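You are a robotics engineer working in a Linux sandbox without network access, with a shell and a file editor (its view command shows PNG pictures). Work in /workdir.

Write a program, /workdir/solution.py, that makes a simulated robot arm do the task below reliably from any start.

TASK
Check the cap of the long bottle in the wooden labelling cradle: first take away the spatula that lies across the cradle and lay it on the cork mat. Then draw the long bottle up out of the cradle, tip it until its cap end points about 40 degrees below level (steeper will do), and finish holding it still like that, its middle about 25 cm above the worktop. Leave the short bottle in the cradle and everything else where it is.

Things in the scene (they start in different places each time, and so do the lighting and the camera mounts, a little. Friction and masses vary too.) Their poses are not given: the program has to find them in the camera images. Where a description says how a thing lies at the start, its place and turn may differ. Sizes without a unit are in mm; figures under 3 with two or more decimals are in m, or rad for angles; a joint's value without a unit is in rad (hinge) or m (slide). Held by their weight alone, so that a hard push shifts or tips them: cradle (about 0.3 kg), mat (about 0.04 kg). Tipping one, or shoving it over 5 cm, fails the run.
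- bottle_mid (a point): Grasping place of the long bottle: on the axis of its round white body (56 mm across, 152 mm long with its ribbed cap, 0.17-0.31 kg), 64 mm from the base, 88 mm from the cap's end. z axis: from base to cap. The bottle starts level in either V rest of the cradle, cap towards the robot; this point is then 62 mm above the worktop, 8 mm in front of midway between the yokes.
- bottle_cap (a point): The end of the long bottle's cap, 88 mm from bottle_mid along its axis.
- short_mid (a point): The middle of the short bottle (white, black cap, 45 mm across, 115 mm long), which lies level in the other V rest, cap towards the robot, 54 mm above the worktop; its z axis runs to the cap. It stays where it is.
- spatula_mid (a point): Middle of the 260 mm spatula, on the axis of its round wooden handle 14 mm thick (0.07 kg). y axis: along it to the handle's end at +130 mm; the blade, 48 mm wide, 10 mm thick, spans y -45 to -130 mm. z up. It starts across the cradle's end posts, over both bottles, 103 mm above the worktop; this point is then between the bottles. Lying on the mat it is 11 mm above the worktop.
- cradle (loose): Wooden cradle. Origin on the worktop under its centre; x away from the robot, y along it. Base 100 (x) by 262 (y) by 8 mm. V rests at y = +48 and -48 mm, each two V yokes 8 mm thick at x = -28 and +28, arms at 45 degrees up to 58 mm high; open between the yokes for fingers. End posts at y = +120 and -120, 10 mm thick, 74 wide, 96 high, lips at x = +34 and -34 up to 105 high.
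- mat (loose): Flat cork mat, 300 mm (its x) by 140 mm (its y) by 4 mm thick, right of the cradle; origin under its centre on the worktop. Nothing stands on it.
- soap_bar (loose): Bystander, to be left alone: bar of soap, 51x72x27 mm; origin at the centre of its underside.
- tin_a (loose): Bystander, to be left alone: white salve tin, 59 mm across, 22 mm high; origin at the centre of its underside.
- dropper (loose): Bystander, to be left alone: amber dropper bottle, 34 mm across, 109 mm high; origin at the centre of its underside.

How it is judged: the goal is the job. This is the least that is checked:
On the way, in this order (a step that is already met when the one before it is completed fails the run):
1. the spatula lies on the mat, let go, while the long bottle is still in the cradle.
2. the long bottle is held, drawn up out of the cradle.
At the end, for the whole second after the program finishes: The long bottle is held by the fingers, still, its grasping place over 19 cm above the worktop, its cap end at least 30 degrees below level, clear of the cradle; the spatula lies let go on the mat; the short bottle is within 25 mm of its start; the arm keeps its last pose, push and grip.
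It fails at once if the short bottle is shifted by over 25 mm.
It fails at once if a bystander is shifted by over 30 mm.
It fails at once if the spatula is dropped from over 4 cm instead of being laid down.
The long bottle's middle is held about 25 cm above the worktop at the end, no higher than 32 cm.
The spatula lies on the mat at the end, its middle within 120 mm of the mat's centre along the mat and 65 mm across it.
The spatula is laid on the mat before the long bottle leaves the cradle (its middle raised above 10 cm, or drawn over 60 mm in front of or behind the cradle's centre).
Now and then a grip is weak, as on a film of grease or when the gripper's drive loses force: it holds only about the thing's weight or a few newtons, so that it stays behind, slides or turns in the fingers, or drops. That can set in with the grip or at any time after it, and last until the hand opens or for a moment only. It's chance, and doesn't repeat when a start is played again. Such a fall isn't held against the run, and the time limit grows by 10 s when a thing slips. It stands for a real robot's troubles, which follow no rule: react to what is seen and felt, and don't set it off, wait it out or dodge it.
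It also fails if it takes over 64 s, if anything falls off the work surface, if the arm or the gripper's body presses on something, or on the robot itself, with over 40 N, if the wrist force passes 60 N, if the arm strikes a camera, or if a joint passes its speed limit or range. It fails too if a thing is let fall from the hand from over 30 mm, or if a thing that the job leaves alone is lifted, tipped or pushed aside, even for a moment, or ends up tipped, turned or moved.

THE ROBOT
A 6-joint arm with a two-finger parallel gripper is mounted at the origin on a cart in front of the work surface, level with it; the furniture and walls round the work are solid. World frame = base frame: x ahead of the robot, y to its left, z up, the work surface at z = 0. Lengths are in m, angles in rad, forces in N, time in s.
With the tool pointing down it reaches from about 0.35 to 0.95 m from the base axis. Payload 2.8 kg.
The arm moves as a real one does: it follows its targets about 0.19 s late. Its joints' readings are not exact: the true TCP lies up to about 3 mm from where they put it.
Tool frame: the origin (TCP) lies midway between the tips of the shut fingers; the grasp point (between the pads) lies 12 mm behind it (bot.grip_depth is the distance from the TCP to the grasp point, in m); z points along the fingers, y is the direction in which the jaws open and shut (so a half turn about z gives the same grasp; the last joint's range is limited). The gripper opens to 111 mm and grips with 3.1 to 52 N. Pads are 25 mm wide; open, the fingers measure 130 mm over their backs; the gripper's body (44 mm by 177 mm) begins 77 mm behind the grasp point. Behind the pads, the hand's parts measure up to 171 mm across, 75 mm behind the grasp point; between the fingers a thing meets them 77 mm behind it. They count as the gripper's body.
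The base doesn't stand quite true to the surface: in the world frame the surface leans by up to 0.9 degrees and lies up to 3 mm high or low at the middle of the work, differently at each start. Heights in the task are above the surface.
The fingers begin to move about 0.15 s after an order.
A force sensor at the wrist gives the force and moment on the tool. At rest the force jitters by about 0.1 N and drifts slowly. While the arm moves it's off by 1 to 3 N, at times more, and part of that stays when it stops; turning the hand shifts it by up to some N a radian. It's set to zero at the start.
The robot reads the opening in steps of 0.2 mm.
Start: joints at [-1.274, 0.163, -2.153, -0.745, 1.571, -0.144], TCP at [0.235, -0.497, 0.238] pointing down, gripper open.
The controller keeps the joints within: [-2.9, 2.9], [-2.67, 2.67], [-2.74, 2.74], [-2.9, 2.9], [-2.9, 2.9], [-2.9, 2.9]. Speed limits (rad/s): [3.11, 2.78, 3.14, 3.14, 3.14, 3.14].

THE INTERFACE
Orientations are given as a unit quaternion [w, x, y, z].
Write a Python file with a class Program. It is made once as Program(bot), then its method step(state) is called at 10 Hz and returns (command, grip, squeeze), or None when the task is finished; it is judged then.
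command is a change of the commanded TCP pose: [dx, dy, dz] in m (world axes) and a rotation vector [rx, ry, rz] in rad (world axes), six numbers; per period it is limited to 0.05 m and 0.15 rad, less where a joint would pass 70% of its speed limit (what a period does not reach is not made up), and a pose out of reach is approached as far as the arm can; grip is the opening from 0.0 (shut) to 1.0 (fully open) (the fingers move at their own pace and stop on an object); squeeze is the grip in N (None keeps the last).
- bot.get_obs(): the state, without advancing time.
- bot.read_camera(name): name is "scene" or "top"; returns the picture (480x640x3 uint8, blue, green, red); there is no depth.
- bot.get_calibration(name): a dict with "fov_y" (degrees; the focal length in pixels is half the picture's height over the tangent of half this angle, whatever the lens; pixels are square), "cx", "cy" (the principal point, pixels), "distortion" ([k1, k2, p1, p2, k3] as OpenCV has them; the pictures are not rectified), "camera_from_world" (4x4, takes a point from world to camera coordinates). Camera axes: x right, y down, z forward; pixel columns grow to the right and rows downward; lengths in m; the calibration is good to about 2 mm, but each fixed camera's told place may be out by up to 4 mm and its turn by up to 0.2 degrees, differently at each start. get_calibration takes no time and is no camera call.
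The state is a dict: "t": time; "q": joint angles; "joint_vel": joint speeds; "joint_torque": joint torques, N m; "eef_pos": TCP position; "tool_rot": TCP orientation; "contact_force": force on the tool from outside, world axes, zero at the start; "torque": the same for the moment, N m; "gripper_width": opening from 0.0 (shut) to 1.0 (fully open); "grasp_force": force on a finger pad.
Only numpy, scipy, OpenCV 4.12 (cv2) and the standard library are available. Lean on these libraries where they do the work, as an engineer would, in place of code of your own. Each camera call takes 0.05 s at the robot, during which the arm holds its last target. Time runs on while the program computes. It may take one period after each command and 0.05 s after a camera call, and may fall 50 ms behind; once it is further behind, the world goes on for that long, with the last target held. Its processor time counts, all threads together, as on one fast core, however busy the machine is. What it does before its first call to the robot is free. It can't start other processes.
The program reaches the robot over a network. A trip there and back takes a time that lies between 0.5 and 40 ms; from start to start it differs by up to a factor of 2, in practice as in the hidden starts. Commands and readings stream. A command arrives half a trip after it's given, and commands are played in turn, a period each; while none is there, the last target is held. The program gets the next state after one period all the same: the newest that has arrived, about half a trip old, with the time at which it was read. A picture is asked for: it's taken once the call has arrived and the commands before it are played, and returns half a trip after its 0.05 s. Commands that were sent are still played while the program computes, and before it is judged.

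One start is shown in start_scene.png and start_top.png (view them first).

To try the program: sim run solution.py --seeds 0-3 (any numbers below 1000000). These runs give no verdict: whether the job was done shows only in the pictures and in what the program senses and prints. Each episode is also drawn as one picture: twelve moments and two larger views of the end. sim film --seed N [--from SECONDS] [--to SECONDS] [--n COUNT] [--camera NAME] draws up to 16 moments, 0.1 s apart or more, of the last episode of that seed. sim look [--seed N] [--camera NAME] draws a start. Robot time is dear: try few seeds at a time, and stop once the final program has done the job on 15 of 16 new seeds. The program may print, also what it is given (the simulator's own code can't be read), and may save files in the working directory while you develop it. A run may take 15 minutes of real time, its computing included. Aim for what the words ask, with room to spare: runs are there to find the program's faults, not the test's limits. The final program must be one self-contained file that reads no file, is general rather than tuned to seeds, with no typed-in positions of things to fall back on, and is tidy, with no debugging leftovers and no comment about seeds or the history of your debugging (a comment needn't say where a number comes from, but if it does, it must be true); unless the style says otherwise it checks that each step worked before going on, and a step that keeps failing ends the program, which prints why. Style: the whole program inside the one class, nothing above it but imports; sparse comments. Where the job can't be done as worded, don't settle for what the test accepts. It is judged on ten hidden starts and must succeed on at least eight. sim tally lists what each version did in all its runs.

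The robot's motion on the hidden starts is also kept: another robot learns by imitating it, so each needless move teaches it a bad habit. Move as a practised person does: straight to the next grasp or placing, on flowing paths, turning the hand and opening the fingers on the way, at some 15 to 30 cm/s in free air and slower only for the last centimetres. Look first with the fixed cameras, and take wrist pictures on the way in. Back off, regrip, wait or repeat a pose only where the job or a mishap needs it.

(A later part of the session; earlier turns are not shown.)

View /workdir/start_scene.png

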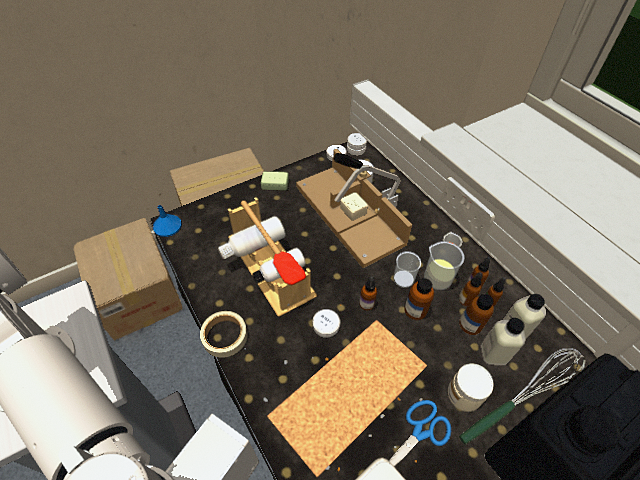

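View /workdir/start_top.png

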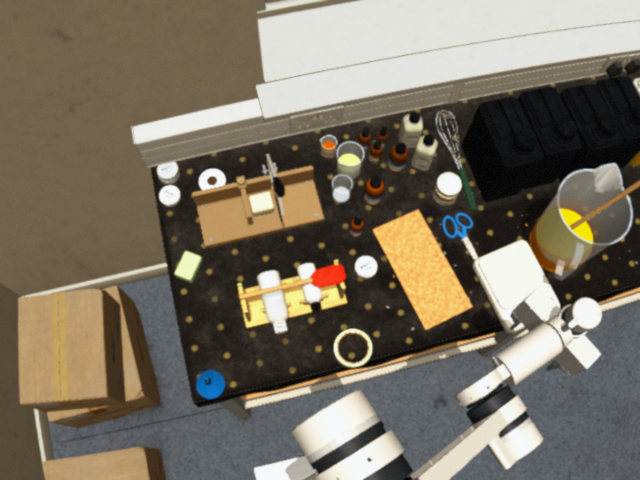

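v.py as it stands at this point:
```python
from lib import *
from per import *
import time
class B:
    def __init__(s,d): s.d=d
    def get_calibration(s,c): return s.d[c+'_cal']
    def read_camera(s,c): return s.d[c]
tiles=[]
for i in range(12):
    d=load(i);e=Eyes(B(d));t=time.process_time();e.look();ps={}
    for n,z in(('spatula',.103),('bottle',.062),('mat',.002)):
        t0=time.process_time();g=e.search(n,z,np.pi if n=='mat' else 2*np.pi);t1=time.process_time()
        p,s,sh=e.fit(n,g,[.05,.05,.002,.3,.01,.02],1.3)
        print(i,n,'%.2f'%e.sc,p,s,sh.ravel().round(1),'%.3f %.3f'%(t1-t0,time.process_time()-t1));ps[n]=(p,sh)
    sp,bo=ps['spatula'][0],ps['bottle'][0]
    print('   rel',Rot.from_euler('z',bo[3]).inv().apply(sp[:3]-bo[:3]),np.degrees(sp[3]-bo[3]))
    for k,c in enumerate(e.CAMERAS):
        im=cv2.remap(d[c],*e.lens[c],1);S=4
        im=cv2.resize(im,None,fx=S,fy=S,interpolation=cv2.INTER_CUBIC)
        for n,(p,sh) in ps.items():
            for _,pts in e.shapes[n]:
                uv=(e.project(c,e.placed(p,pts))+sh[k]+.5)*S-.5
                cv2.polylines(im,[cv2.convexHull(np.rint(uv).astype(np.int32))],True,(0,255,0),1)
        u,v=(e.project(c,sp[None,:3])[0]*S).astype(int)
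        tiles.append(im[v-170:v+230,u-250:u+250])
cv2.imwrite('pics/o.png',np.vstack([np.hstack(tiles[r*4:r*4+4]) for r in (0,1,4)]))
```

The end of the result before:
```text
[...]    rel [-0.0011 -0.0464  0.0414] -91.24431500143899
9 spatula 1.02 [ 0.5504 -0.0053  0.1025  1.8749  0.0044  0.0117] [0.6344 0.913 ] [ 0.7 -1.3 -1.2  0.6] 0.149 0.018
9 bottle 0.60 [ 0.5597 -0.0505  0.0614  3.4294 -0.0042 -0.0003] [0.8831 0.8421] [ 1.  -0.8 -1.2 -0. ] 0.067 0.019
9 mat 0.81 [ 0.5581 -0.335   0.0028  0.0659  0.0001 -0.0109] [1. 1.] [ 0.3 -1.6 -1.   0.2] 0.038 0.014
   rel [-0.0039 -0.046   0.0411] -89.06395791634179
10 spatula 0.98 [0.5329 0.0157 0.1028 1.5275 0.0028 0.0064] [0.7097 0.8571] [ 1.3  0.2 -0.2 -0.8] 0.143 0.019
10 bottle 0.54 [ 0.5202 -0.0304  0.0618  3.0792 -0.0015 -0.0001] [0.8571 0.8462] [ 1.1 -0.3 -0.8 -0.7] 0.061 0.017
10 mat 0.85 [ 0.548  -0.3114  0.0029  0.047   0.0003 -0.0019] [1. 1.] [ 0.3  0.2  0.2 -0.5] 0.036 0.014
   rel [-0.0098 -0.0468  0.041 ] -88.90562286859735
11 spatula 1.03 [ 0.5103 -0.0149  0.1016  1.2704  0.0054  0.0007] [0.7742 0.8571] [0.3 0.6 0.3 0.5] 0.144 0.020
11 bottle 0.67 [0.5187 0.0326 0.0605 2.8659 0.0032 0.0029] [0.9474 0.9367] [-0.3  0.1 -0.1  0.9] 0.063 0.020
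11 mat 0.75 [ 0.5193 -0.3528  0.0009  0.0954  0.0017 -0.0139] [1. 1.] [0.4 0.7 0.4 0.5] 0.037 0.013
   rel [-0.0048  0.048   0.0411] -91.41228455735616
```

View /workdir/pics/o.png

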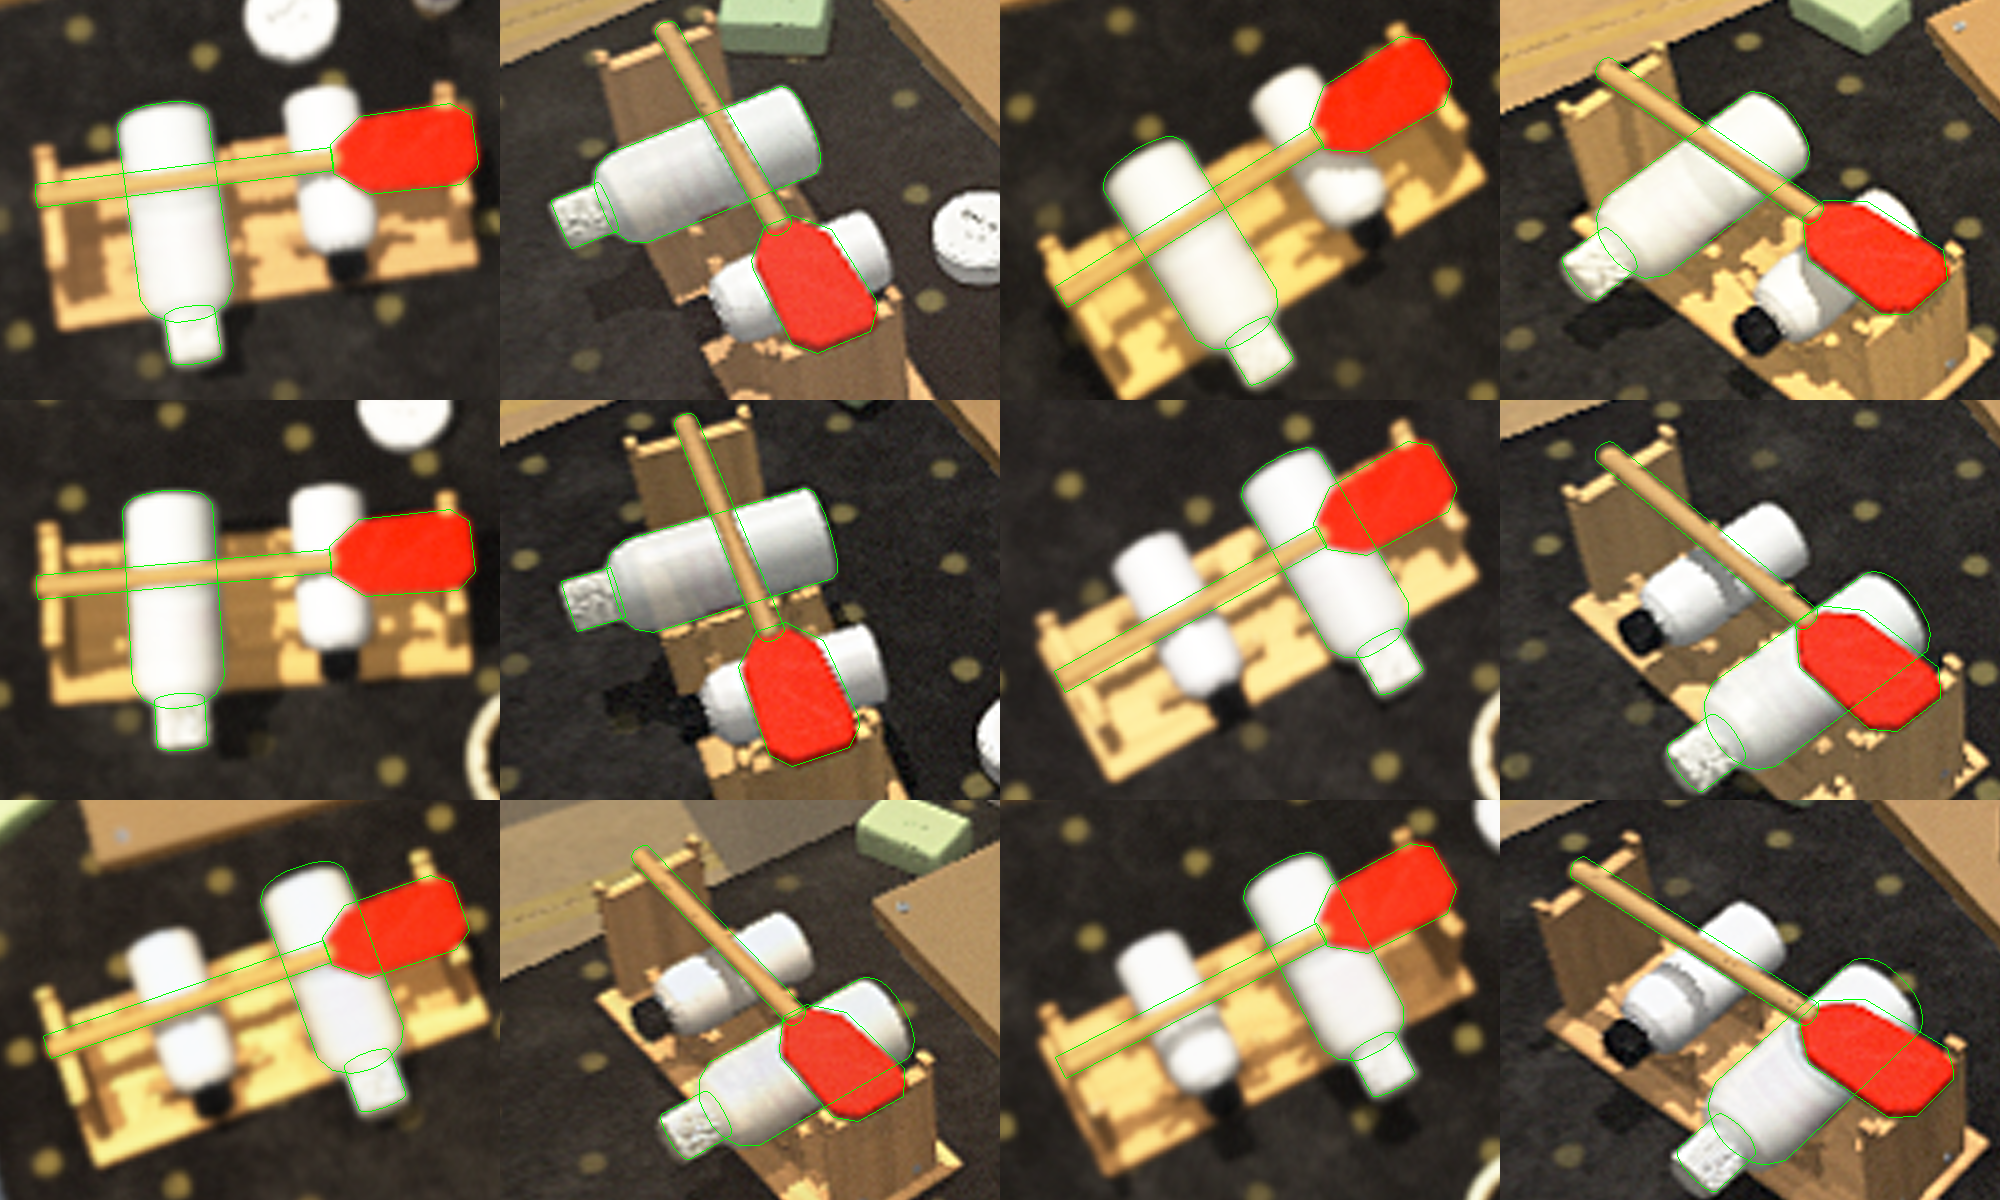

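```bash
cd /workdir; cat > proto.py <<'E'
import sys; sys.path.insert(0,'/workdir')
import pickle,hashlib
E
cat per.py >> proto.py; cat >> proto.py <<'E'

class Program(Eyes):
    def __init__(s,bot):
        super().__init__(bot); s.job=None; s.log=[]; s.pics=[]; s.tag=''
    def step(s,st):
        s.st=st
        if s.job is None:
            s.pos=np.array(st['eef_pos']); s.rot=Rot.from_quat(st['tool_rot'],scalar_first=True); s.gap=.111; s.sq=20; s.job=s.run()
        s.log.append(dict(st,cp=s.pos.copy(),cr=s.rot.as_quat(),tag=s.tag,gap=s.gap))
        c=next(s.job,None)
        if c is None:
            h=hashlib.md5(repr(s.bot.get_calibration('top')).encode()).hexdigest()[:6]
            pickle.dump((s.log,s.pics,{c+'_cal':s.bot.get_calibration(c) for c in s.CAMERAS}),open('/workdir/data/run_%s.pkl'%h,'wb')); return None
        return c,s.gap/.111,s.sq
    def snap(s):
        s.pics.append((s.tag,s.st,{c:s.bot.read_camera(c) for c in s.CAMERAS}))
    def to(s,p,r):
        c=np.r_[p-s.pos,(r*s.rot.inv()).as_rotvec()]; s.pos,s.rot=p,r; return c
    def wait(s,n):
        for _ in range(n): yield np.zeros(6)
    def move(s,pts,rot=None,turn=(0,1),slow=(0,0.02),v=.27):
        pts=[s.pos]+[np.array(p) for p in pts]; path=[pts[0]]
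        for a,b,c in zip(pts,pts[1:],pts[2:]):
            u=np.linspace(0,1,20)[:,None]; la,lc=np.linalg.norm(a-b),np.linalg.norm(c-b)
            p=b+(a-b)*min(.5,.1/la);q=b+(c-b)*min(.5,.1/lc)
            path+=list((1-u)**2*p+2*u*(1-u)*b+u*u*q)
        path=np.array(path+[pts[-1]]); arc=np.r_[0,np.cumsum(np.linalg.norm(np.diff(path,axis=0),axis=1))]
        d=np.linspace(0,arc[-1],200); r0=s.rot; rv=((rot if rot is not None else r0)*r0.inv()).as_rotvec()
        f=np.clip((d/d[-1]-turn[0])/(turn[1]-turn[0]),0,1); f=f*f*(3-2*f)
        vv=np.minimum(v,1.1/(1e-6+np.gradient(f,d)*np.linalg.norm(rv)))
        vv[(d<slow[0])|(d>d[-1]-slow[1])]=.06; vv[[0,-1]]=0
        vv=np.sqrt(np.min(vv[None]**2+2*.6*np.abs(d[:,None]-d[None]),1))
        t=np.r_[0,np.cumsum(2*np.diff(d)/(vv[1:]+vv[:-1]))]
        for tt in np.linspace(0,t[-1],int(np.ceil(t[-1]/.1))+1)[1:]:
            x=np.interp(tt,t,d)
            yield s.to(np.array([np.interp(x,arc,k) for k in path.T]),Rot.from_rotvec(rv*np.interp(x,d,f))*r0)
    def down(s,yaw): return Rot.from_euler('ZYX',[yaw,0,np.pi])
    def run(s):
        s.look()
        sp,_,sh=s.fit('spatula',s.search('spatula',.103),[.05,.05,.002,.3,.01,.02],1.3)
        for c,d in zip(s.CAMERAS,sh): s.shift[c]+=d
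        bo,_,_=s.fit('bottle',s.search('bottle',.062),[.05,.05,.002,.3,.01,.02])
        ma,_,_=s.fit('mat',s.search('mat',.002,np.pi),[.05,.05,.002,.3,.01,.02],1)
        print(sp,bo,ma)
        up=np.array([0,0,1.]); g=sp[:3]-up*.009; s.gap=.05; s.tag='approach'
        yield from s.move([g+up*.11,g],s.down(sp[3]-np.pi),(0,.8))
        yield from s.wait(3); s.snap(); s.gap=0; s.tag='close'
        yield from s.wait(10); s.tag='carry'
        m=ma[:3]*[1,1,0]; my=(ma[3]+np.pi/2)%np.pi-np.pi/2
        yield from s.move([g+up*.1,m+up*.19,m+up*.016],s.down(my),(.12,.72),(.01,.02))
        s.tag='touch'; f0=s.st['contact_force'][2]
        for i in range(20):
            if s.st['contact_force'][2]-f0>3: break
            yield s.to(s.pos-up*.0012,s.rot)
        yield from s.wait(3); s.gap=.05; s.tag='open'; s.snap()
        yield from s.wait(5); s.tag='tobottle'
        g=s.placed(bo,[-.005,0,0])-up*.0115
        yield from s.move([m+up*.19],None); s.snap(); s.gap=.084
        yield from s.move([g+up*.14,g],s.down(bo[3]-np.pi),(0,.6),(0,.03))
        yield from s.wait(3); s.snap(); s.gap=0; s.sq=40; s.tag='close2'
        yield from s.wait(10); s.tag='lift'
        r=s.rot*Rot.from_euler('y',np.radians(44))
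        yield from s.move([g*[1,1,0]+up*.25+r.apply([0,0,.0115])],r,(.35,1),(.01,0),.2)
        s.tag='hold'
        yield from s.wait(8); s.snap()
E
sim run proto.py --seeds 3
cat > lg.py <<'E'
import pickle,sys,numpy as np,cv2
np.set_printoptions(precision=2,suppress=True,linewidth=200,floatmode='fixed',sign=' ')
L,P,C=pickle.load(open(f'data/run_{sys.argv[1]}.pkl','rb'))
for l in L: print('%.2f %-8s'%(l['t'],l['tag']),(l['eef_pos']*1e3).round(1),'e',((l['eef_pos']-l['cp'])*1e3).round(1),'F',l['contact_force'],'M',l['torque']*10,'w %.1f g %.1f'%(l['gripper_width']*111,l['grasp_force']))
cv2.imwrite('pics/o.png',np.vstack([np.hstack([p[2][c][60:460,110:510] for p in P]) for c in('top','scene')]))
E
python3 lg.py f829d5; ls pics
```

```text
seed 3: ran (19.69 s, 0.25 s of it while the program computed)
  peaks (forces smoothed over 0.04 s; joint_speed as a share of its limit): {'wrist_N': 18.63, 'joint_speed': 0.6}
  printed:
    [ 0.50440393 -0.01219026  0.10202534  1.84329595  0.00362039  0.01226868] [ 5.14100939e-01 -5.95587366e-02  6.04732412e-02  3.40919743e+00
      1.35514958e-03 -2.11479746e-03] [ 0.59132355 -0.32402957  0.00142296  0.2756791  -0.00173023 -0.01404258]
seed 3 drawn, picture: /workdir/pics/film_13_3.png
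1 run
0.00          [ 234.60 -497.00  237.80] e [ 0.00  0.00  0.00] F [ 0.00  0.00  0.00] M [-0.11  0.02  0.08] w 111.0 g 0.0
0.48 approach [ 234.50 -497.00  237.90] e [-1.50 -2.70  0.20] F [ 0.05 -0.04  0.12] M [ 0.00  0.18  0.07] w 111.0 g 0.0
0.58 approach [ 234.50 -497.00  237.80] e [ -5.70 -10.10   0.70] F [-0.29  0.06  0.11] M [ 0.01 -0.07 -0.09] w 109.7 g 0.0
0.68 approach [ 235.70 -493.90  236.40] e [-11.50 -19.50   0.20] F [-0.33 -0.21 -0.05] M [-0.57  0.23  0.04] w 99.7 g 0.0
0.78 approach [ 240.30 -484.90  235.10] e [-16.60 -28.10   0.20] F [-1.03 -0.47 -1.89] M [-0.36  0.32  0.07] w 87.5 g 0.0
0.88 approach [ 248.40 -471.60  235.20] e [-20.90 -37.00   1.90] F [ 0.18  0.81 -0.37] M [-0.45  0.31  0.05] w 75.4 g 0.0
0.98 approach [ 258.90 -453.70  235.00] e [-23.20 -42.20   3.30] F [ 0.28  0.11 -0.76] M [-0.30  0.06  0.01] w 63.0 g 0.0
1.08 approach [ 270.90 -432.80  234.00] e [-24.10 -44.40   3.90] F [ 0.53 -1.48 -2.69] M [-0.22  0.03 -0.07] w 52.4 g 0.0
1.18 approach [ 283.50 -410.50  232.60] e [-24.30 -45.20   4.20] F [ 0.44 -1.25 -1.12] M [-0.02 -0.01  0.01] w 50.4 g 0.0
1.28 approach [ 296.30 -387.70  231.10] e [-24.30 -45.50   4.40] F [ 0.47 -0.35 -0.68] M [ 0.08  0.22  0.09] w 50.0 g 0.0
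1.38 approach [ 309.10 -364.80  229.50] e [-24.40 -45.60   4.50] F [-1.00 -0.58  1.14] M [-0.20 -0.05 -0.04] w 50.0 g 0.0
1.48 approach [ 322.00 -341.80  227.90] e [-24.40 -45.70   4.50] F [ 1.04 -0.46 -1.54] M [ 0.07  0.02 -0.00] w 50.0 g 0.0
1.58 approach [ 334.80 -318.70  226.30] e [-24.40 -45.70   4.50] F [-1.62 -1.27  0.94] M [-0.03 -0.02 -0.06] w 50.0 g 0.0
1.68 approach [ 347.60 -295.70  224.70] e [-24.40 -45.70   4.60] F [ 2.07  0.07  0.94] M [-0.04  0.04  0.04] w 50.0 g 0.0
1.78 approach [ 360.50 -272.70  223.10] e [-24.40 -45.80   4.60] F [ 0.31 -0.29 -0.63] M [ 0.12  0.16 -0.16] w 50.0 g 0.0
1.88 approach [ 373.30 -249.60  221.40] e [-24.40 -45.80   4.70] F [-0.37 -1.71 -2.83] M [-0.07 -0.04  0.07] w 50.0 g 0.0
1.98 approach [ 386.20 -226.60  220.30] e [-24.40 -45.90   5.20] F [ 0.99 -0.65 -0.11] M [ 0.00 -0.06 -0.08] w 50.0 g 0.0
2.08 approach [ 399.30 -203.80  220.80] e [-24.10 -46.20   7.30] F [-1.66  0.37  0.87] M [ 0.04  0.14  0.01] w 50.0 g 0.0
2.18 approach [ 411.90 -180.50  220.20] e [-24.40 -45.90   8.40] F [-0.30 -0.39 -0.78] M [ 0.01 -0.05  0.06] w 50.0 g 0.0
2.28 approach [ 422.40 -156.10  216.30] e [-26.70 -44.60   6.10] F [ 1.76  0.07  0.10] M [ 0.02 -0.19  0.06] w 50.0 g 0.0
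2.38 approach [ 433.60 -132.40  213.00] e [-28.30 -43.90   4.80] F [-1.39  0.97  1.49] M [-0.06  0.08 -0.15] w 50.0 g 0.0
2.48 approach [ 446.50 -109.70  211.50] e [-28.10 -44.10   7.30] F [-0.65 -1.08 -0.52] M [-0.00 -0.06  0.07] w 50.0 g 0.0
2.58 approach [459.40 -87.00 209.40] e [-27.60 -43.40  13.00] F [ 0.64 -0.92 -2.11] M [-0.10 -0.06 -0.13] w 50.0 g 0.0
2.68 approach [472.20 -64.70 205.30] e [-25.50 -40.40  23.10] F [ 0.61 -0.07 -1.66] M [ 0.15  0.07  0.09] w 50.0 g 0.0
2.78 approach [484.30 -43.60 197.10] e [-19.50 -30.30  37.30] F [ 0.15 -1.39  0.21] M [ 0.30 -0.05 -0.06] w 50.0 g 0.0
2.88 approach [494.20 -26.60 182.70] e [-10.20 -14.40  44.10] F [-0.59  0.03 -0.90] M [ 0.36  0.15 -0.06] w 50.0 g 0.0
2.98 approach [502.40 -17.10 164.70] e [-2.00 -5.00 41.50] F [ 0.76  0.33 -0.31] M [ 0.51 -0.51 -0.15] w 50.0 g 0.0
3.08 approach [505.30 -13.50 145.30] e [ 0.90 -1.30 31.70] F [-2.44 -0.13 -1.63] M [ 0.32 -0.23  0.00] w 50.0 g 0.0
3.18 approach [505.00 -12.20 129.30] e [  0.60   0.00  21.80] F [-0.58  0.19 -1.33] M [ 0.01  0.00  0.13] w 50.0 g 0.0
3.28 approach [505.20 -11.90 119.20] e [  0.80   0.30  17.60] F [ 0.80 -0.31 -0.76] M [ 0.18 -0.02 -0.10] w 50.0 g 0.0
3.38 approach [505.70 -11.90 112.70] e [  1.30   0.30  16.70] F [-0.73 -0.80 -0.37] M [-0.26  0.14 -0.09] w 50.0 g 0.0
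3.48 approach [506.00 -11.90 106.20] e [  1.60   0.30  13.20] F [ 0.09  0.26  0.33] M [-0.08 -0.05 -0.02] w 50.0 g 0.0
3.58 approach [505.20 -11.80  99.40] e [ 0.80  0.40  6.40] F [-0.98  0.22 -0.30] M [ 0.07  0.07 -0.07] w 50.0 g 0.0
3.68 approach [504.40 -11.80  95.00] e [-0.00  0.30  2.00] F [ 0.09 -0.22 -0.32] M [-0.20  0.01 -0.17] w 50.0 g 0.0
3.78 approach [504.50 -11.90  94.20] e [ 0.10  0.30  1.20] F [-0.18 -0.18 -0.13] M [ 0.01  0.02 -0.08] w 50.0 g 0.0
4.03 close    [505.00 -12.10  94.60] e [ 0.60  0.10  1.60] F [-0.20 -0.15 -0.29] M [ 0.03 -0.02  0.05] w 50.0 g 0.0
4.12 close    [504.90 -12.10  94.50] e [ 0.50  0.10  1.50] F [-0.15  0.00 -0.13] M [ 0.09 -0.09  0.02] w 48.6 g 0.0
4.22 close    [504.70 -12.10  93.90] e [ 0.30  0.10  0.90] F [ 0.21  0.19 -0.22] M [ 0.05 -0.04 -0.08] w 38.7 g 0.0
4.33 close    [504.60 -12.10  93.60] e [ 0.20  0.10  0.60] F [-0.20 -0.20 -0.32] M [-0.19  0.02  0.15] w 26.5 g 0.0
4.42 close    [504.50 -12.10  93.60] e [ 0.10  0.10  0.60] F [-0.47  0.14 -0.18] M [ 0.06  0.33 -0.12] w 14.4 g 0.0
4.53 close    [504.60 -12.10  93.60] e [ 0.20  0.10  0.60] F [-0.19 -0.27 -0.02] M [ 0.08 -0.10  0.02] w 13.0 g 20.0
4.62 close    [504.50 -12.10  93.60] e [ 0.10  0.10  0.60] F [-0.27 -0.02 -0.27] M [-0.05 -0.21  0.08] w 13.0 g 20.0
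4.72 close    [504.50 -12.00  93.60] e [ 0.10  0.20  0.60] F [-0.17  0.01 -0.53] M [ 0.06  0.02  0.18] w 13.0 g 20.0
4.83 close    [504.50 -12.10  93.60] e [ 0.10  0.10  0.60] F [-0.25 -0.06 -0.18] M [ 0.03  0.06  0.05] w 13.0 g 20.0
4.92 close    [504.60 -12.10  93.60] e [ 0.20  0.10  0.60] F [-0.15  0.13 -0.44] M [ 0.10 -0.18  0.26] w 13.0 g 20.0
5.03 carry    [504.50 -12.10  93.60] e [ 0.10  0.10 -2.30] F [-0.22 -0.07 -0.37] M [ 0.06  0.01  0.33] w 13.0 g 20.0
5.12 carry    [504.50 -12.10  93.60] e [ 0.10  0.10 -8.30] F [ 0.00  0.11 -0.40] M [-0.02 -0.15  0.22] w 13.0 g 20.0
5.22 carry    [503.20 -11.80  94.30] e [ -1.20   0.40 -16.90] F [-0.21 -1.30 -1.63] M [ 0.32 -0.03 -0.14] w 13.0 g 20.0
5.33 carry    [501.40 -11.50  99.70] e [ -3.00   0.70 -26.50] F [ 0.72 -0.89 -1.32] M [ 0.16  0.01  0.04] w 13.0 g 20.0
5.42 carry    [499.50 -11.20 109.90] e [ -4.90   1.20 -37.30] F [-0.25  0.10 -0.99] M [ 0.21  0.19 -0.01] w 13.0 g 20.0
5.53 carry    [499.50 -11.30 124.90] e [ -7.80  11.20 -45.30] F [-0.43  0.49 -2.06] M [ 0.43  0.09  0.06] w 13.0 g 20.0
5.62 carry    [501.60 -15.10 145.00] e [-11.70  29.00 -38.70] F [ 0.04  0.60 -0.65] M [ 0.94  0.12 -0.09] w 13.0 g 20.0
5.72 carry    [506.60 -26.90 166.30] e [-13.20  40.70 -23.20] F [-1.77  1.10  2.42] M [ 0.85  0.15 -0.17] w 13.0 g 20.0
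5.83 carry    [512.80 -45.50 181.10] e [-12.50  41.40 -10.50] F [ 0.74 -0.18 -0.70] M [ 0.38 -0.08  0.00] w 13.0 g 20.0
5.92 carry    [518.10 -66.00 187.80] e [-11.90  37.90  -4.30] F [-2.07  2.13 -1.21] M [ 0.35 -0.07  0.01] w 13.0 g 20.0
6.03 carry    [523.40 -85.20 192.90] e [-10.90  34.30   0.90] F [-1.38 -0.90 -1.36] M [ 0.22  0.03 -0.05] w 13.0 g 20.0
6.12 carry    [ 528.10 -102.40  194.60] e [-10.30  31.90   2.80] F [ 0.32 -2.40 -1.56] M [ 0.08  0.31  0.05] w 13.0 g 20.0
6.22 carry    [ 532.20 -118.20  194.40] e [-10.20  30.50   2.70] F [-1.95  0.10 -1.74] M [ 0.22  0.07 -0.07] w 13.0 g 20.0
6.33 carry    [ 536.30 -133.10  194.00] e [-10.10  29.70   2.50] F [-1.45  0.23 -1.15] M [ 0.03  0.30 -0.09] w 13.0 g 20.0
6.42 carry    [ 540.30 -147.60  194.00] e [-10.10  29.50   2.50] F [ 0.77 -0.17 -2.30] M [ 0.22  0.14  0.05] w 13.0 g 20.0
6.53 carry    [ 544.40 -161.90  193.90] e [-10.10  29.80   2.70] F [-2.15 -0.14 -2.01] M [ 0.09  0.19 -0.08] w 13.0 g 20.0
6.62 carry    [ 548.40 -176.30  193.90] e [-10.30  30.70   2.80] F [ 0.49  1.98  0.06] M [ 0.20  0.30 -0.05] w 13.0 g 20.0
6.72 carry    [ 552.60 -191.10  193.90] e [-10.70  32.40   2.90] F [ 0.96  1.23 -1.59] M [ 0.10  0.40 -0.14] w 13.0 g 20.0
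6.83 carry    [ 557.00 -206.60  193.90] e [-11.40  35.30   3.60] F [-0.53  0.11 -2.06] M [ 0.21  0.09 -0.18] w 13.0 g 20.0
6.92 carry    [ 561.90 -223.50  193.80] e [-12.80  40.70   7.10] F [ 0.57  0.38 -0.59] M [ 0.37  0.39 -0.22] w 13.0 g 20.0
7.03 carry    [ 567.70 -242.80  192.90] e [-13.60  45.10  15.70] F [ 1.95 -1.47 -1.34] M [ 0.21  0.22 -0.00] w 13.0 g 20.0
7.12 carry    [ 574.20 -264.50  189.00] e [-12.50  42.90  28.70] F [ 1.79  0.30 -2.50] M [-0.01  0.15 -0.20] w 13.0 g 20.0
7.22 carry    [ 578.80 -285.20  177.30] e [-11.20  34.10  40.20] F [ 1.06 -0.05 -1.57] M [-0.24  0.29  0.06] w 13.0 g 20.0
7.33 carry    [ 583.30 -302.80  159.80] e [-8.00 21.00 48.60] F [-0.34 -2.12  0.31] M [-0.65  0.10 -0.17] w 13.0 g 20.0
7.42 carry    [ 586.20 -314.30  137.00] e [-5.10  9.80 52.10] F [ 0.32  0.67 -1.12] M [-0.64 -0.07 -0.07] w 13.0 g 20.0
7.53 carry    [ 587.50 -319.60  111.60] e [-3.80  4.40 48.50] F [ 1.73 -0.71 -2.33] M [-0.34  0.29 -0.11] w 13.0 g 20.0
7.62 carry    [ 588.30 -321.60   87.20] e [-3.00  2.40 40.20] F [ 0.71  0.35 -1.60] M [-0.36  0.13  0.10] w 13.0 g 20.0
7.72 carry    [ 588.40 -322.00   66.00] e [-3.00  2.00 29.20] F [-0.08 -1.65 -1.15] M [-0.34  0.13 -0.03] w 13.0 g 20.0
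7.83 carry    [ 587.70 -321.70   49.50] e [-3.60  2.30 19.00] F [-0.72 -1.65 -0.82] M [-0.13  0.21 -0.11] w 13.0 g 20.0
7.92 carry    [ 588.20 -322.20   39.10] e [-3.10  1.90 14.40] F [-0.95 -0.17 -0.39] M [-0.06  0.30 -0.14] w 13.0 g 20.0
8.03 carry    [ 590.10 -323.40   32.70] e [-1.30  0.60 13.80] F [-0.80 -0.04  0.04] M [-0.11  0.07 -0.14] w 13.0 g 20.0
8.12 carry    [ 590.90 -324.10   26.70] e [-0.40 -0.10 10.70] F [ 0.07 -0.80 -0.15] M [-0.19  0.09  0.09] w 13.0 g 20.0
8.22 touch    [ 591.00 -324.20   20.90] e [-0.40 -0.10  6.10] F [-0.60 -0.03 -1.12] M [-0.10  0.31  0.09] w 13.0 g 20.0
8.32 touch    [ 590.90 -324.20   17.20] e [-0.40 -0.20  3.60] F [-0.11 -0.34 -0.92] M [-0.17  0.40 -0.18] w 13.0 g 20.0
8.43 touch    [ 591.20 -324.40   15.70] e [-0.10 -0.40  3.30] F [-0.03 -0.81 -0.75] M [-0.31  0.17 -0.12] w 13.0 g 20.0
8.53 touch    [ 591.50 -324.60   14.90] e [ 0.20 -0.60  3.70] F [ 0.07 -0.25 -1.08] M [-0.07  0.16 -0.16] w 13.0 g 20.0
8.62 touch    [ 591.60 -324.60   13.60] e [ 0.30 -0.60  3.60] F [ 0.00  0.07 -0.98] M [-0.20  0.19 -0.05] w 13.0 g 20.0
8.72 touch    [ 591.50 -324.60   12.10] e [ 0.20 -0.50  3.30] F [ 0.18  0.07 -1.20] M [-0.18  0.25 -0.14] w 13.0 g 20.0
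8.82 touch    [ 591.40 -324.50   10.70] e [ 0.10 -0.50  3.10] F [-0.74  0.09 -1.15] M [-0.03  0.20  0.05] w 13.0 g 20.0
8.93 touch    [ 591.50 -324.50    9.40] e [ 0.10 -0.50  3.00] F [-0.01 -0.32 -0.96] M [-0.25  0.37  0.12] w 13.0 g 20.0
9.03 touch    [ 591.40 -324.50    8.20] e [ 0.10 -0.50  3.00] F [ 0.35  0.13 -1.02] M [ 0.14  0.33  0.04] w 13.0 g 20.0
9.12 touch    [ 591.50 -324.50    7.00] e [ 0.10 -0.50  3.00] F [ 0.06 -0.30 -1.09] M [ 0.08  0.25 -0.00] w 13.0 g 20.0
9.22 touch    [ 591.40 -324.50    5.80] e [ 0.10 -0.40  3.00] F [-0.18  0.07 -1.06] M [-0.01  0.34 -0.12] w 13.0 g 20.0
9.32 touch    [ 591.40 -324.50    4.60] e [ 0.10 -0.50  3.00] F [-0.66 -0.49 -0.82] M [-0.03  0.30  0.19] w 13.0 g 20.0
9.43 touch    [ 591.50 -324.50    3.40] e [ 0.10 -0.50  3.00] F [-0.76 -0.13 -0.78] M [-0.14  0.33  0.03] w 13.0 g 20.0
9.53 touch    [ 591.40 -324.50    2.10] e [ 0.10 -0.40  2.90] F [-0.41 -0.51 -0.13] M [-0.01  0.07  0.07] w 13.0 g 20.0
9.62 touch    [ 591.80 -324.70    1.40] e [ 0.40 -0.60  3.40] F [-2.63  1.39  8.00] M [ 2.68  3.83  0.16] w 13.0 g 20.0
9.72 touch    [ 592.60 -325.30    1.30] e [ 1.20 -1.20  3.30] F [-4.21  1.92 13.14] M [ 4.24  7.09  0.16] w 13.0 g 20.0
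9.82 touch    [ 593.10 -325.60    1.30] e [ 1.70 -1.60  3.30] F [-5.64  2.87 16.83] M [  6.04  10.04   0.22] w 13.0 g 20.0
9.93 touch    [ 593.20 -325.70    1.30] e [ 1.90 -1.70  3.30] F [-5.73  2.94 17.23] M [  6.13  10.45   0.39] w 13.0 g 20.0
10.17 open     [ 593.30 -325.80    1.20] e [ 1.90 -1.80  3.20] F [-5.24  2.70 16.90] M [ 5.56  9.76  0.22] w 13.0 g 20.0
10.27 open     [ 593.00 -325.60    0.90] e [ 1.70 -1.50  2.90] F [-1.14 -0.06 -1.40] M [ 0.26  1.08 -0.09] w 14.4 g 0.0
10.37 open     [ 592.80 -325.40    0.00] e [ 1.40 -1.30  2.00] F [-1.19  0.41 -1.19] M [ 0.12  0.36 -0.19] w 24.3 g 0.0
10.47 open     [ 592.60 -325.20   -0.50] e [ 1.20 -1.20  1.50] F [-0.72  0.12 -0.68] M [ 0.03  0.04  0.09] w 36.5 g 0.0
10.57 open     [ 592.50 -325.20   -0.50] e [ 1.20 -1.20  1.50] F [-0.53  0.13 -0.42] M [-0.20  0.19  0.06] w 47.3 g 0.0
10.67 tobottle [ 592.50 -325.30   -0.50] e [ 1.20 -1.20 -1.40] F [-0.42 -0.24 -0.33] M [ 0.06  0.09  0.01] w 49.7 g 0.0
10.77 tobottle [ 592.30 -325.10   -0.80] e [  1.00  -1.00 -10.40] F [ 0.16 -0.54  2.09] M [-1.72 -2.43 -0.04] w 50.0 g 1.8
10.87 tobottle [ 591.30 -324.30   -0.20] e [ -0.00  -0.30 -24.20] F [-0.67  0.06 -1.82] M [ 0.27  0.24 -0.05] w 50.0 g 0.0
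10.97 tobottle [ 591.10 -324.20    8.50] e [ -0.20  -0.20 -35.60] F [-0.15 -0.17 -1.26] M [-0.03 -0.02  0.05] w 50.0 g 0.0
11.07 tobottle [ 591.60 -324.60   25.40] e [  0.30  -0.50 -44.20] F [ 0.04  0.82 -1.66] M [-0.08 -0.09 -0.06] w 50.0 g 0.0
11.17 tobottle [ 592.30 -325.10   46.90] e [  1.00  -1.00 -49.10] F [-0.61  0.32 -1.99] M [-0.04  0.09 -0.04] w 50.0 g 0.0
11.27 tobottle [ 592.70 -325.30   71.50] e [  1.30  -1.30 -50.60] F [-0.90 -0.04 -1.64] M [-0.19  0.00 -0.05] w 50.0 g 0.0
11.37 tobottle [ 591.40 -324.50   96.40] e [  0.10  -0.40 -47.30] F [ 0.91  0.56  0.56] M [ 0.03  0.08  0.04] w 50.0 g 0.0
11.47 tobottle [ 589.70 -323.20  119.60] e [ -1.70   0.80 -39.80] F [-1.95 -0.10 -0.78] M [ 0.06  0.37 -0.05] w 50.0 g 0.0
11.57 tobottle [ 589.90 -323.40  140.90] e [ -1.40   0.70 -28.40] F [-1.12  1.14  0.71] M [-0.12  0.09  0.16] w 50.0 g 0.0
11.67 tobottle [ 589.90 -323.40  156.70] e [ -1.40   0.60 -18.70] F [ 0.32 -0.46 -0.52] M [ 0.03  0.11  0.22] w 50.0 g 0.0
11.77 tobottle [ 589.90 -323.40  167.00] e [ -1.40   0.70 -14.30] F [-0.50 -0.54 -0.43] M [-0.12  0.01 -0.06] w 50.0 g 0.0
11.87 tobottle [ 590.30 -323.60  173.90] e [ -1.00   0.40 -13.20] F [ 1.05  0.33 -1.21] M [-0.08 -0.15  0.02] w 50.0 g 0.0
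11.97 tobottle [ 590.50 -323.80  179.80] e [ -0.80   0.20 -10.20] F [ 0.04  0.34 -1.16] M [-0.00  0.14  0.10] w 50.0 g 0.0
12.21 tobottle [ 591.30 -324.30  189.80] e [ 0.80 -3.10 -0.20] F [-0.35 -0.04  0.15] M [ 0.03  0.07 -0.12] w 50.0 g 0.0
12.31 tobottle [ 591.30 -324.30  190.50] e [  2.90 -11.00   0.60] F [-0.32 -0.01 -0.37] M [-0.03  0.07 -0.13] w 51.5 g 0.0
12.41 tobottle [ 590.40 -323.70  192.00] e [  5.60 -23.70   2.10] F [ 0.64 -1.31  0.45] M [-0.71 -0.03 -0.06] w 61.5 g 0.0
12.51 tobottle [ 585.60 -315.00  190.00] e [  5.90 -33.80   0.10] F [-0.30 -0.70 -0.28] M [-0.62  0.16 -0.12] w 73.4 g 0.0
12.61 tobottle [ 582.20 -299.90  189.90] e [  9.10 -42.50   0.20] F [ 0.01 -0.92 -0.77] M [-0.27  0.10  0.14] w 82.5 g 0.0
12.71 tobottle [ 577.60 -280.30  190.10] e [ 11.30 -48.00   0.40] F [ 0.89  1.77 -0.15] M [-0.21 -0.05 -0.02] w 83.8 g 0.0
12.81 tobottle [ 571.90 -257.70  190.40] e [ 12.40 -50.40   0.90] F [ 0.00 -0.30  0.31] M [-0.08  0.04  0.05] w 84.0 g 0.0
12.91 tobottle [ 565.60 -233.40  190.70] e [ 12.90 -51.20   1.30] F [ 1.85  0.67 -0.87] M [-0.05  0.04 -0.06] w 84.0 g 0.0
13.01 tobottle [ 559.00 -208.50  190.80] e [ 13.20 -51.40   1.50] F [ 0.38  0.53 -0.02] M [-0.08  0.12 -0.32] w 84.0 g 0.0
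13.11 tobottle [ 552.40 -183.50  190.80] e [ 13.40 -51.40   2.70] F [-0.90 -0.54 -0.61] M [-0.12  0.01 -0.05] w 84.0 g 0.0
13.21 tobottle [ 545.90 -158.50  190.50] e [ 13.50 -51.00   7.10] F [-1.79  0.80 -0.59] M [ 0.07  0.11 -0.03] w 84.0 g 0.0
13.31 tobottle [ 539.50 -133.80  188.80] e [ 13.40 -49.10  15.70] F [-1.77 -1.59  0.51] M [-0.04  0.08  0.10] w 84.0 g 0.0
13.41 tobottle [ 533.50 -109.90  183.80] e [ 12.20 -42.70  28.90] F [-0.43 -1.04  1.15] M [ 0.27  0.06  0.14] w 84.0 g 0.0
13.51 tobottle [529.10 -88.90 176.40] e [ 10.00 -29.90  45.70] F [ 0.66  1.31 -0.86] M [ 0.39  0.33 -0.04] w 84.0 g 0.0
13.61 tobottle [526.40 -73.70 161.40] e [  7.50 -15.50  52.80] F [-1.08 -0.39 -2.00] M [ 0.48  0.39 -0.03] w 84.0 g 0.0
13.71 tobottle [523.90 -65.40 138.80] e [ 5.00 -7.20 46.80] F [-1.14  0.13 -0.65] M [ 0.28  0.15 -0.04] w 84.0 g 0.0
13.81 tobottle [522.00 -62.10 116.20] e [ 3.00 -3.90 35.10] F [-1.52 -1.67  0.15] M [-0.07  0.01  0.12] w 84.0 g 0.0
13.91 tobottle [520.70 -61.00  98.50] e [ 1.80 -2.80 23.80] F [ 0.48 -0.38 -1.22] M [ 0.04  0.20 -0.01] w 84.0 g 0.0
14.01 tobottle [520.30 -60.70  87.10] e [ 1.40 -2.40 18.20] F [-1.08 -0.11 -0.06] M [-0.02 -0.05  0.20] w 84.0 g 0.0
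14.11 tobottle [520.70 -60.60  80.10] e [ 1.80 -2.40 16.90] F [-1.29  0.49 -0.26] M [ 0.18  0.07  0.04] w 84.0 g 0.0
14.21 tobottle [520.80 -60.10  73.60] e [ 1.90 -1.90 16.10] F [-0.81 -0.41 -0.04] M [-0.10  0.11 -0.05] w 84.0 g 0.0
14.31 tobottle [520.30 -59.50  66.20] e [ 1.30 -1.30 14.40] F [ 0.53  0.45 -0.50] M [ 0.00  0.26  0.01] w 84.0 g 0.0
14.41 tobottle [519.60 -59.00  59.00] e [ 0.70 -0.80 10.00] F [ 0.17 -0.27 -0.17] M [-0.05 -0.06 -0.18] w 84.0 g 0.0
14.51 tobottle [518.90 -58.60  53.10] e [-0.00 -0.40  4.10] F [-0.67  0.71 -0.61] M [ 0.12 -0.03  0.13] w 84.0 g 0.0
14.61 tobottle [518.40 -58.40  49.90] e [-0.50 -0.20  1.00] F [-0.43 -0.31 -0.46] M [-0.04  0.16 -0.09] w 84.0 g 0.0
14.71 tobottle [518.70 -58.50  49.70] e [-0.20 -0.20  0.70] F [-0.75  0.09 -0.44] M [-0.03 -0.00 -0.03] w 84.0 g 0.0
14.95 close2   [519.10 -58.60  50.10] e [ 0.20 -0.30  1.10] F [-0.49 -0.02 -0.37] M [ 0.04  0.03 -0.00] w 84.0 g 0.0
15.05 close2   [519.10 -58.60  50.10] e [ 0.20 -0.30  1.10] F [-0.64 -0.45 -0.42] M [ 0.00  0.20 -0.09] w 82.7 g 0.0
15.15 close2   [519.10 -58.60  50.10] e [ 0.20 -0.30  1.10] F [-0.45 -0.03 -0.32] M [-0.04  0.14 -0.02] w 72.5 g 0.0
15.25 close2   [519.10 -58.50  50.00] e [ 0.20 -0.30  1.10] F [-0.73 -0.03 -0.28] M [-0.01  0.19  0.07] w 60.6 g 0.0
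15.35 close2   [519.10 -58.60  49.80] e [ 0.20 -0.30  0.80] F [-2.70 -0.81  4.78] M [-1.27  4.98 -0.03] w 55.0 g 40.0
15.45 close2   [519.10 -58.60  49.80] e [ 0.20 -0.30  0.80] F [-3.31 -0.60  6.89] M [-0.44  5.92 -0.16] w 55.0 g 40.0
15.55 close2   [519.10 -58.60  49.80] e [ 0.20 -0.40  0.80] F [-3.13 -0.60  6.73] M [-0.29  6.01 -0.24] w 55.0 g 40.0
15.65 close2   [519.10 -58.60  49.80] e [ 0.20 -0.40  0.80] F [-2.97 -0.59  6.82] M [-0.15  5.81 -0.18] w 55.0 g 40.0
15.75 close2   [519.10 -58.60  49.80] e [ 0.20 -0.40  0.80] F [-3.09 -0.69  6.86] M [-0.33  5.82 -0.20] w 55.0 g 40.0
15.85 close2   [519.10 -58.60  49.80] e [ 0.20 -0.40  0.80] F [-3.24 -0.54  6.99] M [-0.42  5.85  0.04] w 55.0 g 40.0
15.95 lift     [519.10 -58.60  49.80] e [ 0.10 -0.40 -2.00] F [-3.22 -0.60  6.90] M [-0.35  6.01 -0.34] w 55.0 g 40.0
16.05 lift     [519.10 -58.60  49.80] e [-0.20 -0.40 -7.80] F [-3.04 -0.70  6.77] M [-0.29  6.02 -0.04] w 55.0 g 40.0
16.15 lift     [518.30 -58.30  50.20] e [ -1.30  -0.30 -15.10] F [ 0.10 -0.78 -3.22] M [-1.28 -1.31 -0.12] w 55.0 g 39.9
16.25 lift     [517.50 -58.10  55.00] e [ -2.60  -0.20 -23.60] F [ 0.15 -0.39 -2.59] M [ 0.19 -0.43 -0.10] w 55.0 g 39.9
16.35 lift     [518.00 -58.30  65.50] e [ -2.90  -0.60 -31.40] F [-0.08 -0.71 -4.06] M [ 0.03 -0.73 -0.02] w 55.0 g 39.9
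16.45 lift     [517.10 -57.50  78.70] e [ -4.50  -0.00 -37.60] F [-0.25  0.27 -3.69] M [ 0.04 -0.55  0.22] w 55.0 g 39.9
16.55 lift     [516.80 -56.90  95.20] e [ -5.60   0.30 -40.50] F [ 0.48 -0.37 -4.36] M [ 0.31 -0.32 -0.16] w 55.0 g 39.9
16.65 lift     [521.40 -56.40 117.60] e [ -1.60   0.80 -34.70] F [-0.49 -1.28 -1.62] M [-0.60 -0.88 -0.07] w 55.0 g 39.9
16.75 lift     [524.80 -53.40 138.00] e [  1.30   3.60 -27.30] F [ 1.65 -0.83 -3.16] M [ 0.14  0.13 -0.10] w 55.0 g 39.9
16.85 lift     [525.80 -52.80 154.20] e [  1.80   4.00 -23.00] F [ 0.69  0.76 -5.62] M [-0.42  1.79 -0.17] w 55.0 g 39.9
16.95 lift     [527.00 -53.10 169.80] e [  2.50   3.60 -19.00] F [-0.79  1.32 -1.58] M [-0.71  2.83  0.11] w 55.0 g 39.9
17.05 lift     [528.00 -53.30 182.90] e [  3.00   3.20 -18.40] F [ 0.14  0.87 -1.38] M [-1.11  4.14  0.14] w 55.0 g 39.9
17.15 lift     [528.50 -53.40 194.20] e [  2.90   3.00 -22.20] F [ 0.26  1.39 -4.53] M [-1.55  5.39 -0.11] w 55.0 g 39.9
17.25 lift     [528.80 -53.40 205.90] e [  2.60   2.90 -24.50] F [ 0.15 -1.86 -4.90] M [-1.76  6.12 -0.02] w 55.0 g 39.9
17.35 lift     [528.00 -53.50 215.80] e [  1.50   2.70 -23.10] F [-0.03 -1.05 -3.35] M [-1.87  7.14  0.25] w 55.0 g 39.9
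17.45 lift     [527.30 -53.60 224.70] e [  0.60   2.60 -17.00] F [-0.25 -0.59 -5.03] M [-2.54  8.19 -0.14] w 55.0 g 39.9
17.55 hold     [527.30 -53.30 233.30] e [ 0.70  2.80 -8.40] F [-0.97 -0.31 -3.16] M [-2.17  7.77 -0.11] w 55.0 g 39.9
17.65 hold     [527.20 -53.80 238.50] e [ 0.60  2.30 -3.20] F [ 0.27 -0.57 -3.27] M [-2.23  7.84 -0.07] w 55.0 g 39.9
17.75 hold     [527.10 -54.80 241.30] e [ 0.50  1.30 -0.40] F [ 0.39 -0.40 -2.90] M [-2.20  7.80 -0.12] w 55.0 g 39.9
17.85 hold     [527.00 -55.60 242.10] e [ 0.40  0.50  0.40] F [-0.33  0.63 -2.95] M [-2.35  8.22  0.13] w 55.0 g 39.9
17.95 hold     [526.90 -56.10 242.40] e [ 0.20  0.00  0.70] F [-0.20  0.17 -3.24] M [-2.20  8.19  0.02] w 55.0 g 39.9
18.05 hold     [526.80 -56.40 242.50] e [ 0.20 -0.20  0.80] F [-0.16 -0.07 -3.29] M [-2.33  7.92 -0.15] w 55.0 g 39.9
18.15 hold     [526.80 -56.50 242.60] e [ 0.20 -0.40  0.90] F [ 0.11 -0.28 -2.95] M [-2.26  8.02 -0.06] w 55.0 g 39.9
18.25 hold     [526.80 -56.60 242.70] e [ 0.20 -0.50  0.90] F [ 0.20 -0.19 -3.20] M [-2.25  8.12 -0.09] w 55.0 g 39.9
all_scene.png
all_top.png
film_13_3.png
look_1.png
look_2.png
look_3.png
look_4.png
o.png
o2.png
```

View /workdir/pics/film_13_3.png

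View /workdir/pics/o.png

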